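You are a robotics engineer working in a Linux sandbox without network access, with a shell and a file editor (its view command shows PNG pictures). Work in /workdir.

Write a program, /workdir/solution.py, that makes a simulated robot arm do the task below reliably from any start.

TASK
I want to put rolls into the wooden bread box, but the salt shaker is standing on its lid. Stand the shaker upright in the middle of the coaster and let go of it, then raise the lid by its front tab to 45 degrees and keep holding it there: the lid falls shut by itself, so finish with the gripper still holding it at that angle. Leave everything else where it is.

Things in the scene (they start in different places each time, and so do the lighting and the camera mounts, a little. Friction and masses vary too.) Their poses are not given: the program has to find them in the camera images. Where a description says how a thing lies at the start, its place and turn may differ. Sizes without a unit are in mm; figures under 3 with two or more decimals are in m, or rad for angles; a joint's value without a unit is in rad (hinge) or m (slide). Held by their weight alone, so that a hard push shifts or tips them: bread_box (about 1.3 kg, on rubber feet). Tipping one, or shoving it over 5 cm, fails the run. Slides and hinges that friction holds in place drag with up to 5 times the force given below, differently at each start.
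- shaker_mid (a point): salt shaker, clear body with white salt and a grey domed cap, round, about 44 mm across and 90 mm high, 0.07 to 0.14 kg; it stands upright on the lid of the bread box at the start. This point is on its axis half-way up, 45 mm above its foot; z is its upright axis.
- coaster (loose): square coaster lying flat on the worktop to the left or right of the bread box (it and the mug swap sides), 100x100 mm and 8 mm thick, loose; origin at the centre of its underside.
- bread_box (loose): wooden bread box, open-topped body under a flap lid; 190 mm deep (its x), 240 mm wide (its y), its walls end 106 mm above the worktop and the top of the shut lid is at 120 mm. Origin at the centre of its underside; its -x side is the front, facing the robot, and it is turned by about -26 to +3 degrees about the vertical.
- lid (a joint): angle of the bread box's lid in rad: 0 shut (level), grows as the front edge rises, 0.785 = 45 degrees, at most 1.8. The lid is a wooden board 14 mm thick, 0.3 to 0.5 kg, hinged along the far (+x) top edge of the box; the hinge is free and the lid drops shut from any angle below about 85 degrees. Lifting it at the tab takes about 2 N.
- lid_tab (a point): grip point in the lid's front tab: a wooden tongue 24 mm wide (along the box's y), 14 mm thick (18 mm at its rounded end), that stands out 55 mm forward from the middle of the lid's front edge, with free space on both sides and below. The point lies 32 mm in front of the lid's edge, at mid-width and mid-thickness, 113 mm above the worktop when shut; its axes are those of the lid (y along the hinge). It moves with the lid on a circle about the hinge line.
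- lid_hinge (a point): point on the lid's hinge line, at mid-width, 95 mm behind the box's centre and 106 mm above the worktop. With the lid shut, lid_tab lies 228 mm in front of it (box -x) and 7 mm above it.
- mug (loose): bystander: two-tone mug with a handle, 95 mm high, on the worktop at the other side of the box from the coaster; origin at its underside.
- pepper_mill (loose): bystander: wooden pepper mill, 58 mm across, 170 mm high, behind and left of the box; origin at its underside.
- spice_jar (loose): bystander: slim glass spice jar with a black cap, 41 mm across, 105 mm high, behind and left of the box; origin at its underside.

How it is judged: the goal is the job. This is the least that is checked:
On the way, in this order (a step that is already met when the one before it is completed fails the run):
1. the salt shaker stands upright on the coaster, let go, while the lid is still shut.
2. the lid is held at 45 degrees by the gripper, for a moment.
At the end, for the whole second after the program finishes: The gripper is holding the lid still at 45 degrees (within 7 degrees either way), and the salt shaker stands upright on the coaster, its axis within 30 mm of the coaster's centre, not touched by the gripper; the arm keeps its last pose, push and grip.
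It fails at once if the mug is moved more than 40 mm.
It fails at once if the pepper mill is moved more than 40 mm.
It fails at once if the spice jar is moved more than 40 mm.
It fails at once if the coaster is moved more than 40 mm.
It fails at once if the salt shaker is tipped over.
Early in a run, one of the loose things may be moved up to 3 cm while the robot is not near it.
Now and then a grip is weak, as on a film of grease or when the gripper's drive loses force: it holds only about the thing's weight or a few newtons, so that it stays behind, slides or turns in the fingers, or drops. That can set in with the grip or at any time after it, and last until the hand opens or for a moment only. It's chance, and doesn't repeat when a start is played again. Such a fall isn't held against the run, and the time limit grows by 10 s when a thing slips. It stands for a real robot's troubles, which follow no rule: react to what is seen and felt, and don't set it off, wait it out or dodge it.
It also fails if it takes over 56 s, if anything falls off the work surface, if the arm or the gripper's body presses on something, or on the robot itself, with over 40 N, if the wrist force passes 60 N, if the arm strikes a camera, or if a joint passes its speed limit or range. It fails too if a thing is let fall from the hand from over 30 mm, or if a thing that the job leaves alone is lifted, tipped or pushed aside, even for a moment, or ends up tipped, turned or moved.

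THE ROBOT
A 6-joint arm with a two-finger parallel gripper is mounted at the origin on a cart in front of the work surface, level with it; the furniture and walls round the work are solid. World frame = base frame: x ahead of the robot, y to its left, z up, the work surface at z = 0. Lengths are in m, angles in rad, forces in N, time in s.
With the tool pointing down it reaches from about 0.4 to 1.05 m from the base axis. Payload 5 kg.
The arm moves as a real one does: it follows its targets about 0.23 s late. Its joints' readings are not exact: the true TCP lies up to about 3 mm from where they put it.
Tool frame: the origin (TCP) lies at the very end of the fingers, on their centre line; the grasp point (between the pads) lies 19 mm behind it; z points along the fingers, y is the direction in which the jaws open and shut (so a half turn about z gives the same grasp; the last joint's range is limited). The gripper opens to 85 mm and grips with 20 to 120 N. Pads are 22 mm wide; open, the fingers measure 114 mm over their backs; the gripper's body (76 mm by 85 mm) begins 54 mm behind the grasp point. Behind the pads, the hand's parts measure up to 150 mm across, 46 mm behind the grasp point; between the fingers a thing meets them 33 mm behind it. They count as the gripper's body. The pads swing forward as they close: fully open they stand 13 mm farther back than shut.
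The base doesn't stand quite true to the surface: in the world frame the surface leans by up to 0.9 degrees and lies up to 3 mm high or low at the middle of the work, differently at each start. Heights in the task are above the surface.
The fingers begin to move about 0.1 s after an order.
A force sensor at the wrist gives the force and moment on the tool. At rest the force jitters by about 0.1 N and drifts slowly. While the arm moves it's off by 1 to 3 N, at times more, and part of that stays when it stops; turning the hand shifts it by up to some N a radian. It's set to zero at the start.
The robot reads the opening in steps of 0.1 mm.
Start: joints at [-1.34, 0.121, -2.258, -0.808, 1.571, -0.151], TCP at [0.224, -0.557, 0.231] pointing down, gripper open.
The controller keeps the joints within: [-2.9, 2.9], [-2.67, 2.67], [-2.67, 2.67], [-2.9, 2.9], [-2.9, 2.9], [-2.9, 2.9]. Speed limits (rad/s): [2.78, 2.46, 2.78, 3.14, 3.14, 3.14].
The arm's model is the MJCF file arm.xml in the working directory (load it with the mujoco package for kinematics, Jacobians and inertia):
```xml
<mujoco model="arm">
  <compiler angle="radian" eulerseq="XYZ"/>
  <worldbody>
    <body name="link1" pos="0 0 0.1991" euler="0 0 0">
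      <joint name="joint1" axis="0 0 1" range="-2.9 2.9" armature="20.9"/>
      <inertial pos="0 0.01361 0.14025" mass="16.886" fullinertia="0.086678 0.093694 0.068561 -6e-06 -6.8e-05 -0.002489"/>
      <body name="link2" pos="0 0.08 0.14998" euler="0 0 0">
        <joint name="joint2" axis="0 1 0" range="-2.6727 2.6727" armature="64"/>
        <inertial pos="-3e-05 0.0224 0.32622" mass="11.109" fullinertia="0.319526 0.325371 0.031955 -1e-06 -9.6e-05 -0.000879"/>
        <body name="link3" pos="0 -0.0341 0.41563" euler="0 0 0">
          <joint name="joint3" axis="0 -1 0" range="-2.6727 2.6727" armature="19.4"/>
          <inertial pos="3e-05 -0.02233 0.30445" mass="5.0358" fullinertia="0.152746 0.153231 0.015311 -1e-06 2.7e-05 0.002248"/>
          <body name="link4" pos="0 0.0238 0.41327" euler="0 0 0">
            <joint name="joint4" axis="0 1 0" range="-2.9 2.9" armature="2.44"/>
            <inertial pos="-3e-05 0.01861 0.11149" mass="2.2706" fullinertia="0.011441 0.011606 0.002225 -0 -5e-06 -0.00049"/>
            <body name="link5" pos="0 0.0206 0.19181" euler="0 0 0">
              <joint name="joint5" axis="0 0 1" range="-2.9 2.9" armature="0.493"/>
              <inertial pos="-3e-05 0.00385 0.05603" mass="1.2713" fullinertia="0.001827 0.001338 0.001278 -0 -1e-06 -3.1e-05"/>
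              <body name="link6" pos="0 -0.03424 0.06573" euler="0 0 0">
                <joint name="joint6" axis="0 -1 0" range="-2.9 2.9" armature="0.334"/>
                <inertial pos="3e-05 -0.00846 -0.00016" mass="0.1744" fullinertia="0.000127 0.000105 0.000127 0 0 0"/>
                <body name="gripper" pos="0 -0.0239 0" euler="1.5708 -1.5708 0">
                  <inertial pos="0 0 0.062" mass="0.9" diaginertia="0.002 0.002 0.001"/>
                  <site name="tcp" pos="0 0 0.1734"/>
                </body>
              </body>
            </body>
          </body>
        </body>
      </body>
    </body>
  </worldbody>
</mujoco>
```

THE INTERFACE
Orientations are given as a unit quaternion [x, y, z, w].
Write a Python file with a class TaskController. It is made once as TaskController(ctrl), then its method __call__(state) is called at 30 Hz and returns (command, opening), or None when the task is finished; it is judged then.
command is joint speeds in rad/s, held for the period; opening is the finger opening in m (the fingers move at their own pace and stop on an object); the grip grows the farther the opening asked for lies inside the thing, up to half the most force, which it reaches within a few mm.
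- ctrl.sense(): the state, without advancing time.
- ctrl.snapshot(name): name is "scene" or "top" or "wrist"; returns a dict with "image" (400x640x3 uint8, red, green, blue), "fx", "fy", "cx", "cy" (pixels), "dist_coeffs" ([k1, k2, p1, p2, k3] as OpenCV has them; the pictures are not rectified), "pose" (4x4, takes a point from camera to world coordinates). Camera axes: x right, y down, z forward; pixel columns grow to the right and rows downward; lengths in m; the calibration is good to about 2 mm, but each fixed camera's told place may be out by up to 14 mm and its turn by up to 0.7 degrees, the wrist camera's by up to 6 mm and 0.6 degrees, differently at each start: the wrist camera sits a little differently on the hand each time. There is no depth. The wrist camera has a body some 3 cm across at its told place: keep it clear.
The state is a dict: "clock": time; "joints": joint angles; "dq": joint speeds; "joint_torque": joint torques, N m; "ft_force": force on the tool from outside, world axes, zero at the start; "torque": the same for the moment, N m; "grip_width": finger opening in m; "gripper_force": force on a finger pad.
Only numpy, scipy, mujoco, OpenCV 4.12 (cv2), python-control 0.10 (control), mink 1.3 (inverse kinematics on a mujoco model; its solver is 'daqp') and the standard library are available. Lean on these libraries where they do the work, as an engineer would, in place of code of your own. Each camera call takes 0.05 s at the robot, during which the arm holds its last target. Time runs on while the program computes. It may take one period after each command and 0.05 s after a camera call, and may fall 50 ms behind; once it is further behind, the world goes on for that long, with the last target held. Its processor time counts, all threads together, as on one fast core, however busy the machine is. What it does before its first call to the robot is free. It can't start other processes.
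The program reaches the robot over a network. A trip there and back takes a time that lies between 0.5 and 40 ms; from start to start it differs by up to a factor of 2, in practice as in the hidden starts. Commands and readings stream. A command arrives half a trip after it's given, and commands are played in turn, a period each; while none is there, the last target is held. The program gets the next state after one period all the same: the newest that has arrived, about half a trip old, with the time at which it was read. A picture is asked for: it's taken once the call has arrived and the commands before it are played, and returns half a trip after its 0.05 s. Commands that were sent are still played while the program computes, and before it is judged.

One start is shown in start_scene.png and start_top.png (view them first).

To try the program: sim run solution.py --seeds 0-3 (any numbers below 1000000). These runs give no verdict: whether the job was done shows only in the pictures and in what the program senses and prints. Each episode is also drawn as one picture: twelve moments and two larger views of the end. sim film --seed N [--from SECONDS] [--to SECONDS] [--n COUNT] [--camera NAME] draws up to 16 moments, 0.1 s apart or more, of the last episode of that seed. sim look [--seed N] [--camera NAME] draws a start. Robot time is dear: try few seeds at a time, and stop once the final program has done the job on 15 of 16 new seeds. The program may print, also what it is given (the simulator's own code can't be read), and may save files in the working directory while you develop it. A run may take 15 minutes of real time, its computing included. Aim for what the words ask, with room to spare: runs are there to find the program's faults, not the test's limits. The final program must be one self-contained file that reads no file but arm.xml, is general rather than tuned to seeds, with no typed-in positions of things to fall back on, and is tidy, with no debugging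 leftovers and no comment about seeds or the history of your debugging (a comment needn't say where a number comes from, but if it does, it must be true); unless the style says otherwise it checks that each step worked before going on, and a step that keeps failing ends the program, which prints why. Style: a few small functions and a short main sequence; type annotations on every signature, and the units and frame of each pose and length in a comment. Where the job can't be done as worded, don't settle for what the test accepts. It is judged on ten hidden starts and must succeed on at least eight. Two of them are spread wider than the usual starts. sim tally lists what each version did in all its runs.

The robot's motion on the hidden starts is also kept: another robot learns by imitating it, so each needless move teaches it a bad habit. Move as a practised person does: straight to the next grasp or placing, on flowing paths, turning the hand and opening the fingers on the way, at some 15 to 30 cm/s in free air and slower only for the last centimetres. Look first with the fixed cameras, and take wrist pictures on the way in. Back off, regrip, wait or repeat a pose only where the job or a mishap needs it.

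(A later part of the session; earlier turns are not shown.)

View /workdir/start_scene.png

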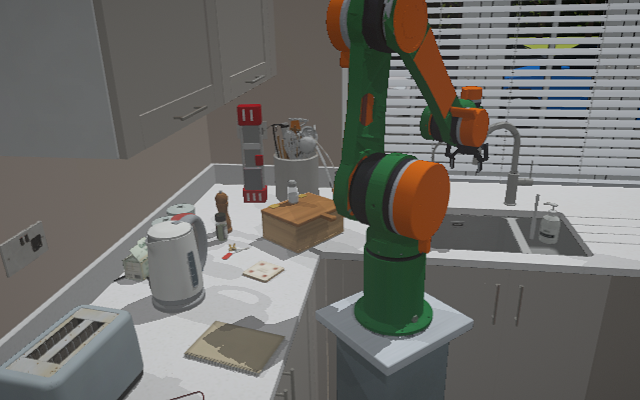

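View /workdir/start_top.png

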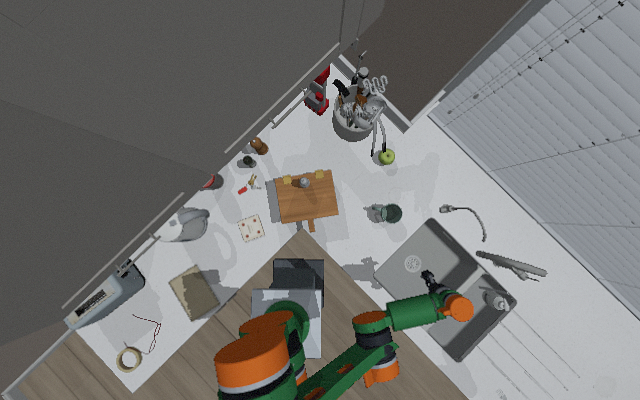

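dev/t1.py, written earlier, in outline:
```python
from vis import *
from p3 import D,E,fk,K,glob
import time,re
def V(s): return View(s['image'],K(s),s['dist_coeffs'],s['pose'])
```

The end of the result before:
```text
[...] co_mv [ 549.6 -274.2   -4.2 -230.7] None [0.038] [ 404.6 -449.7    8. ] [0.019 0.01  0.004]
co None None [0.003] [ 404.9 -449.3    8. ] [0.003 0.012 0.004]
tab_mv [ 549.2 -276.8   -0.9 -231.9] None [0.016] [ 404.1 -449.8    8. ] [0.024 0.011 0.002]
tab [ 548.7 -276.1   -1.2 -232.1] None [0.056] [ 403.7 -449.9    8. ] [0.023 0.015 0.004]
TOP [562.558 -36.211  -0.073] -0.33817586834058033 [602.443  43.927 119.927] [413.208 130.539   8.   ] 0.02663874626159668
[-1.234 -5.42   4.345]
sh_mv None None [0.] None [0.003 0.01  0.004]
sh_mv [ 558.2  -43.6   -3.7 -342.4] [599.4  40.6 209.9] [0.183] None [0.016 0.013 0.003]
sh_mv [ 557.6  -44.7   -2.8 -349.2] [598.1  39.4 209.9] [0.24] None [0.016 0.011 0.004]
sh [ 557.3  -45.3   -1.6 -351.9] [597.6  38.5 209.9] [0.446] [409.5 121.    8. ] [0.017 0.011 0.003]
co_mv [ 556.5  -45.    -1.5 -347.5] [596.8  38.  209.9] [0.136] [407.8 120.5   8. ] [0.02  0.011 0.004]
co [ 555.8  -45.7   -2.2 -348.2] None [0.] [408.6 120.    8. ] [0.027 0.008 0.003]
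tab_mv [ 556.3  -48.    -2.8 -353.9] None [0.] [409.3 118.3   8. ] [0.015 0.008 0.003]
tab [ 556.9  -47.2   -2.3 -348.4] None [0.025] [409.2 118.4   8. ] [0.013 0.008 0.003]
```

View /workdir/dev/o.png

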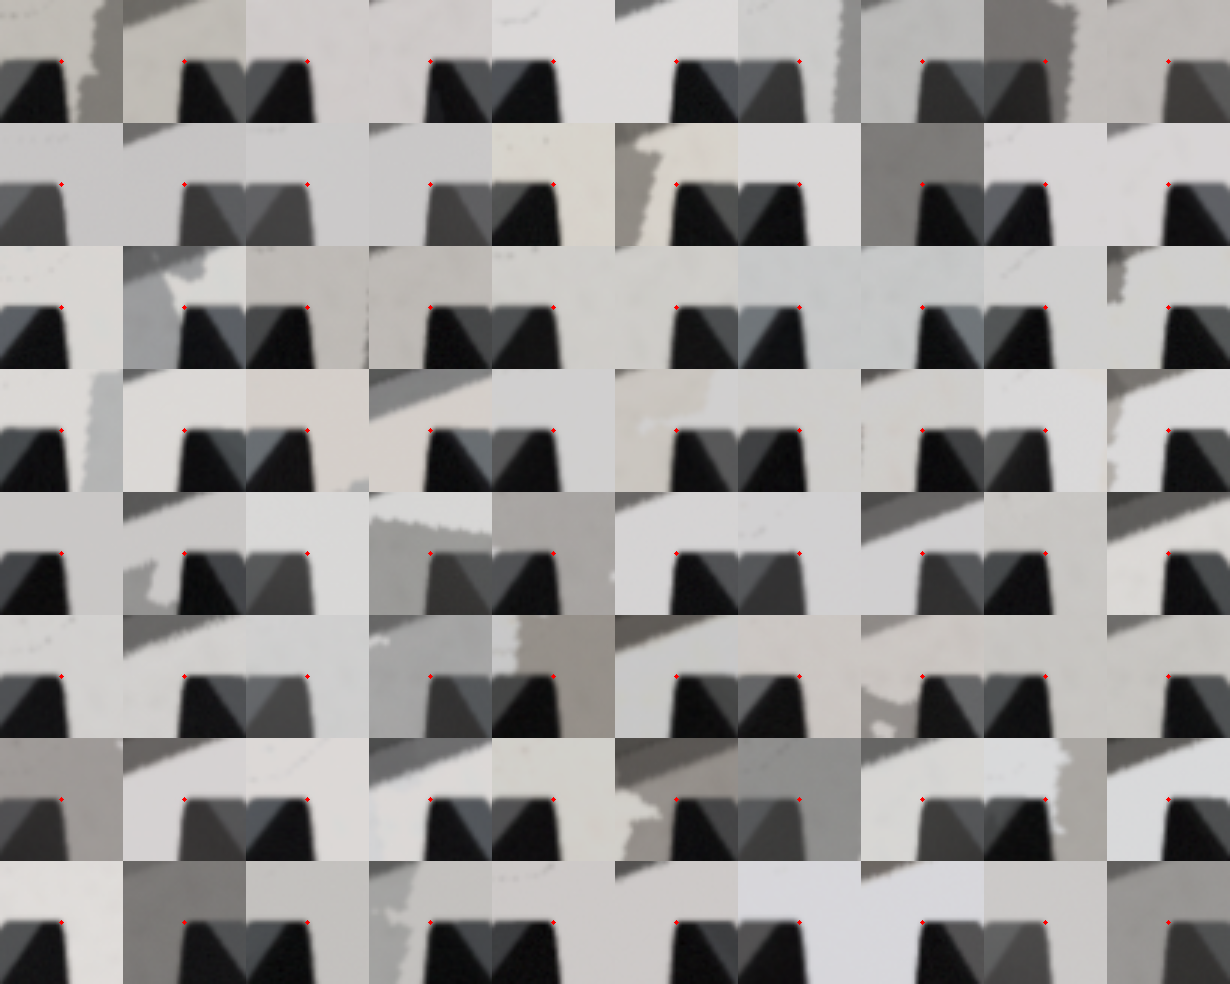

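```bash
cd /workdir/dev; sed -i 's/^PAD_CORNERS = .*/PAD_CORNERS = np.array([[0.0102, -0.0429, -0.014], [0.0102, 0.0429, -0.014]])/' vis.py; cat > t2.py <<'E'
from t1 import *
import pickle
ref=V(E[0][0][0]);sift=cv2.SIFT_create(contrastThreshold=.015)
up=lambda im:cv2.resize(cv2.cvtColor(im,cv2.COLOR_RGB2GRAY),None,fx=2,fy=2,interpolation=cv2.INTER_CUBIC)
refs=[V(e[0][0]) for e in E]+[V(d['top']) for d in D]
F=[]
for r in refs:
    k,d=sift.detectAndCompute(up(r.image),None);F.append((r.on_plane(np.array([p.pt for p in k])/2-.25,0.),d))
out={}
for s in range(3,71):
    im=rd(f'top_{s}.png');k,d=sift.detectAndCompute(up(im),None);uv=np.array([p.pt for p in k])/2-.25;A=[];B=[]
    for P,dr in F:
        for m,n in cv2.BFMatcher().knnMatch(d,dr,k=2):
            p=P[m.trainIdx]
            if m.distance<.7*n.distance and p[0]+p[1]<1.1 and p[0]-p[1]<1.3 and (p[0]+p[1]>.4 or p[0]-p[1]>.55): A.append(p);B.append(uv[m.queryIdx])
    A=np.array(A);B=np.array(B);Pi=np.linalg.inv(ref.pose)
    x0=np.r_[cv2.Rodrigues(Pi[:3,:3])[0].ravel(),Pi[:3,3]]
    f=lambda x:np.r_[(cv2.projectPoints(A,x[:3],x[3:],ref.matrix,ref.distortion)[0][:,0]-B).ravel()/3,(x-x0)/.03]
    x=least_squares(f,x0,loss='soft_l1').x;x=least_squares(f,x,loss='cauchy').x
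    Pi=np.eye(4);Pi[:3,:3]=cv2.Rodrigues(x[:3])[0];Pi[:3,3]=x[3:];out[s]=replace(ref,image=im,pose=np.linalg.inv(Pi))
pickle.dump({s:(v.image,v.matrix,v.distortion,v.pose) for s,v in out.items()},open('tops.pkl','wb'))
E
cat > t3.py <<'E'
from t1 import *
import pickle
T={s:View(*v) for s,v in pickle.load(open('tops.pkl','rb')).items()}
L={};ims=[]
for s,top in T.items():
    b=guess_box(top)
    if b is not None: b=fit_box(top,b,.015,1e-4)
    if b is None: print(s,'NOBOX');continue
    sh=guess_shaker(top,b);c=find_coaster(top,np.r_[b[:2,3],.008],.45,.004)
    if sh is None or c is None: print(s,'FAIL',sh,c);continue
    L[s]=(b,sh,c);tab=apply(b,TAB);cl=apply(np.linalg.inv(b),c)
    print(s,b[:2,3],'%4.0f'%np.degrees(yaw_of(b)),'tab r %.3f'%np.hypot(*tab[:2]),'sh',sh[:2],'r %.3f'%np.hypot(*sh[:2]),'co',c[:2],'r %.3f'%np.hypot(*c[:2]),'local',cl[:2])
    im=cv2.resize(top.image,None,fx=1.2,fy=1.2)
    for p in [*apply(b,np.c_[LID_EDGES[:,0],np.full(7,.12)]),sh+[0,0,.07],c]: cv2.circle(im,tuple(((top.project(p)+.5)*1.2).astype(int)),1,(0,0,255),-1)
    ims.append(im[165:315,255:505])
pickle.dump(L,open('layouts.pkl','wb'))
ims+=[ims[0]*0]*(-len(ims)%7)
cv2.imwrite('o.png',np.vstack([np.hstack(ims[i:i+7]) for i in range(0,len(ims),7)])[:,:,::-1])
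E
python t2.py; python t3.py; python - <<'E'
from t1 import *
# cabinet: near bottom corner in the scene camera, bottom edge in the top camera
for sh,_ in E:
    S=V(sh[1]);T=V(sh[0])
    cv2.imwrite('c_%d.png'%len(glob.glob('c_*.png')),np.hstack([S.image,T.image])[:,:,::-1])
cv2.imwrite('o2.png',cv2.resize(np.vstack([cv2.imread(f'c_{i}.png') for i in range(3)]),None,fx=1.5,fy=1.5))
E
```

View /workdir/dev/o.png

View /workdir/dev/o2.png

```text
3 [ 0.541 -0.186]  -27 tab r 0.441 sh [ 0.554 -0.25 ] r 0.608 co [ 0.455 -0.411] r 0.613 local [ 0.025 -0.239]
4 [ 0.561 -0.047]  -15 tab r 0.433 sh [0.517 0.006] r 0.518 co [0.402 0.259] r 0.478 local [-0.233  0.254]
5 [ 0.593 -0.193]  -33 tab r 0.496 sh [ 0.597 -0.196] r 0.628 co [ 0.555 -0.422] r 0.697 local [ 0.092 -0.214]
6 [ 0.579 -0.147]  -22 tab r 0.466 sh [ 0.559 -0.078] r 0.564 co [ 0.46  -0.322] r 0.562 local [-0.045 -0.207]
7 [ 0.595 -0.18 ]  -48 tab r 0.511 sh [ 0.583 -0.209] r 0.619 co [0.39  0.189] r 0.433 local [-0.41   0.098]
8 [ 0.595 -0.061]  -10 tab r 0.466 sh [ 0.577 -0.134] r 0.592 co [ 0.48  -0.522] r 0.709 local [-0.034 -0.474]
9 NOBOX
10 [ 0.533 -0.234]  -13 tab r 0.452 sh [ 0.584 -0.175] r 0.609 co [0.467 0.114] r 0.480 local [-0.143  0.324]
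11 [ 0.558 -0.207]  -49 tab r 0.483 sh [ 0.548 -0.237] r 0.597 co [0.512 0.076] r 0.517 local [-0.245  0.15 ]
12 [ 0.599 -0.131]  -30 tab r 0.488 sh [ 0.625 -0.053] r 0.628 co [0.391 0.232] r 0.454 local [-0.363  0.208]
13 [ 0.571 -0.217]   -8 tab r 0.482 sh [ 0.515 -0.196] r 0.551 co [0.509 0.158] r 0.533 local [-0.115  0.362]
14 [ 0.56  -0.117]    9 tab r 0.451 sh [ 0.586 -0.118] r 0.598 co [0.378 0.256] r 0.457 local [-0.118  0.398]
15 [ 0.543 -0.081]  -41 tab r 0.443 sh [ 0.54  -0.134] r 0.556 co [0.407 0.162] r 0.438 local [-0.263  0.094]
16 [ 0.561 -0.257]  -18 tab r 0.486 sh [ 0.558 -0.314] r 0.640 co [0.453 0.199] r 0.495 local [-0.241  0.402]
17 [ 0.573 -0.059]   -1 tab r 0.444 sh [0.548 0.004] r 0.548 co [0.395 0.156] r 0.425 local [-0.184  0.211]
18 [ 0.562 -0.037]  -19 tab r 0.436 sh [0.602 0.043] r 0.603 co [0.412 0.13 ] r 0.432 local [-0.196  0.107]
19 [ 0.593 -0.207]  -48 tab r 0.515 sh [ 0.662 -0.188] r 0.688 co [0.427 0.251] r 0.495 local [-0.45   0.185]
20 [ 0.601 -0.118]    4 tab r 0.485 sh [ 0.556 -0.168] r 0.581 co [ 0.436 -0.457] r 0.632 local [-0.187 -0.327]
21 [ 0.607 -0.129]  -28 tab r 0.494 sh [ 0.674 -0.109] r 0.683 co [ 0.475 -0.514] r 0.700 local [ 0.061 -0.403]
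22 [ 0.563 -0.27 ]   -7 tab r 0.499 sh [ 0.609 -0.235] r 0.653 co [0.463 0.033] r 0.464 local [-0.137  0.288]
23 [ 0.589 -0.097]  -36 tab r 0.482 sh [ 0.583 -0.075] r 0.587 co [0.422 0.081] r 0.430 local [-0.24   0.046]
24 [ 0.502 -0.236]  -37 tab r 0.425 sh [ 0.567 -0.218] r 0.608 co [ 0.497 -0.482] r 0.693 local [ 0.145 -0.199]
25 [ 0.54  -0.275]  -12 tab r 0.479 sh [ 0.539 -0.21 ] r 0.579 co [ 0.396 -0.452] r 0.601 local [-0.104 -0.203]
26 [ 0.534 -0.28 ]  -36 tab r 0.472 sh [ 0.452 -0.296] r 0.540 co [0.52 0.08] r 0.526 local [-0.224  0.282]
27 [ 0.583 -0.198]   -2 tab r 0.490 sh [ 0.568 -0.163] r 0.591 co [0.448 0.051] r 0.451 local [-0.145  0.243]
28 [ 0.572 -0.198]  -35 tab r 0.479 sh [ 0.509 -0.244] r 0.565 co [0.489 0.073] r 0.494 local [-0.224  0.174]
29 [ 0.571 -0.113]    1 tab r 0.452 sh [ 0.539 -0.148] r 0.559 co [0.422 0.12 ] r 0.439 local [-0.146  0.235]
30 [ 0.522 -0.2  ]  -26 tab r 0.427 sh [ 0.557 -0.198] r 0.591 co [ 0.513 -0.45 ] r 0.682 local [ 0.099 -0.229]
31 [ 0.541 -0.227]  -29 tab r 0.454 sh [ 0.496 -0.214] r 0.540 co [0.496 0.02 ] r 0.497 local [-0.159  0.194]
32 [ 0.537 -0.123]  -36 tab r 0.432 sh [ 0.481 -0.158] r 0.506 co [ 0.579 -0.339] r 0.671 local [ 0.161 -0.15 ]
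33 [ 0.54  -0.133]  -10 tab r 0.423 sh [ 0.593 -0.164] r 0.615 co [0.437 0.191] r 0.477 local [-0.155  0.302]
34 [ 0.598 -0.138]   -4 tab r 0.483 sh [ 0.631 -0.175] r 0.655 co [ 0.492 -0.4  ] r 0.634 local [-0.086 -0.269]
35 [ 0.545 -0.248]   -2 tab r 0.479 sh [ 0.509 -0.239] r 0.563 co [ 0.442 -0.483] r 0.655 local [-0.095 -0.239]
36 [ 0.565 -0.089]  -17 tab r 0.441 sh [ 0.582 -0.166] r 0.605 co [0.432 0.135] r 0.452 local [-0.194  0.174]
37 [ 0.545 -0.176]   -8 tab r 0.442 sh [ 0.599 -0.124] r 0.612 co [ 0.558 -0.428] r 0.703 local [ 0.05  -0.247]
38 FAIL [ 0.558 -0.277  0.12 ] None
39 [ 0.597 -0.065]  -10 tab r 0.468 sh [ 0.628 -0.046] r 0.630 co [ 0.445 -0.321] r 0.549 local [-0.102 -0.28 ]
40 [ 0.586 -0.131]  -33 tab r 0.479 sh [ 0.628 -0.109] r 0.638 co [ 0.483 -0.503] r 0.697 local [ 0.118 -0.367]
41 NOBOX
42 [ 0.576 -0.172]  -22 tab r 0.469 sh [ 0.616 -0.175] r 0.641 co [ 0.434 -0.423] r 0.606 local [-0.037 -0.287]
43 [ 0.608 -0.106]   -4 tab r 0.485 sh [ 0.586 -0.177] r 0.612 co [ 0.569 -0.372] r 0.680 local [-0.022 -0.268]
44 [ 0.512 -0.252]    4 tab r 0.461 sh [ 0.535 -0.25 ] r 0.591 co [ 0.529 -0.464] r 0.704 local [ 0.001 -0.212]
45 [ 0.564 -0.265]  -14 tab r 0.494 sh [ 0.541 -0.192] r 0.574 co [0.406 0.198] r 0.451 local [-0.265  0.411]
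46 [ 0.504 -0.251]  -33 tab r 0.431 sh [ 0.502 -0.335] r 0.604 co [ 0.462 -0.456] r 0.649 local [ 0.076 -0.196]
47 [ 0.589 -0.028]    9 tab r 0.460 sh [ 0.65  -0.108] r 0.659 co [0.415 0.236] r 0.477 local [-0.133  0.287]
48 [ 0.6  -0.12]  -13 tab r 0.479 sh [ 0.536 -0.122] r 0.549 co [ 0.416 -0.47 ] r 0.628 local [-0.1   -0.383]
49 [ 0.564 -0.1  ]  -14 tab r 0.440 sh [ 0.605 -0.14 ] r 0.621 co [0.419 0.242] r 0.484 local [-0.222  0.298]
50 [ 0.575 -0.133]   -6 tab r 0.459 sh [ 0.575 -0.206] r 0.610 co [0.477 0.13 ] r 0.495 local [-0.123  0.252]
51 [ 0.621 -0.076]  -30 tab r 0.505 sh [ 0.614 -0.145] r 0.630 co [0.433 0.098] r 0.444 local [-0.249  0.059]
52 [ 0.553 -0.151]  -33 tab r 0.449 sh [ 0.602 -0.087] r 0.608 co [0.476 0.186] r 0.511 local [-0.249  0.24 ]
53 [ 0.524 -0.218]    9 tab r 0.460 sh [ 0.515 -0.148] r 0.536 co [ 0.522 -0.431] r 0.677 local [-0.036 -0.21 ]
54 [ 0.49  -0.266]  -41 tab r 0.428 sh [ 0.486 -0.292] r 0.567 co [0.405 0.127] r 0.424 local [-0.322  0.241]
55 NOBOX
56 [ 0.589 -0.147]    3 tab r 0.482 sh [ 0.612 -0.108] r 0.621 co [ 0.532 -0.358] r 0.642 local [-0.067 -0.208]
57 [ 0.552 -0.115]   -9 tab r 0.431 sh [ 0.606 -0.071] r 0.610 co [ 0.486 -0.485] r 0.687 local [-0.009 -0.376]
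58 [ 0.597 -0.195]  -43 tab r 0.511 sh [ 0.618 -0.21 ] r 0.653 co [ 0.453 -0.36 ] r 0.579 local [ 0.007 -0.219]
59 [ 0.518 -0.175]  -34 tab r 0.420 sh [ 0.501 -0.175] r 0.531 co [0.438 0.135] r 0.458 local [-0.24   0.213]
60 FAIL [ 0.487 -0.41   0.12 ] None
61 NOBOX
62 [ 0.575 -0.207]   -8 tab r 0.482 sh [ 0.589 -0.144] r 0.606 co [0.385 0.239] r 0.453 local [-0.247  0.417]
63 [ 0.61  -0.065]  -10 tab r 0.480 sh [ 0.565 -0.097] r 0.574 co [ 0.415 -0.328] r 0.529 local [-0.146 -0.292]
64 [ 0.555 -0.153]   -8 tab r 0.445 sh [ 0.609 -0.134] r 0.624 co [0.515 0.093] r 0.524 local [-0.074  0.238]
65 [ 0.568 -0.158]   -4 tab r 0.460 sh [ 0.489 -0.157] r 0.514 co [ 0.495 -0.383] r 0.626 local [-0.057 -0.23 ]
66 [ 0.542 -0.251]  -36 tab r 0.467 sh [ 0.5   -0.199] r 0.539 co [ 0.428 -0.424] r 0.603 local [ 0.011 -0.207]
67 [ 0.545 -0.104]  -25 tab r 0.428 sh [ 0.552 -0.026] r 0.553 co [ 0.462 -0.445] r 0.642 local [ 0.071 -0.344]
68 [ 0.58  -0.089]   -3 tab r 0.455 sh [ 0.61  -0.067] r 0.614 co [ 0.446 -0.456] r 0.638 local [-0.115 -0.373]
69 [ 0.602 -0.075]   21 tab r 0.493 sh [ 0.6   -0.029] r 0.601 co [0.409 0.155] r 0.437 local [-0.1    0.284]
70 [ 0.536 -0.242]  -12 tab r 0.459 sh [ 0.517 -0.272] r 0.585 co [ 0.439 -0.501] r 0.667 local [-0.041 -0.273]
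```

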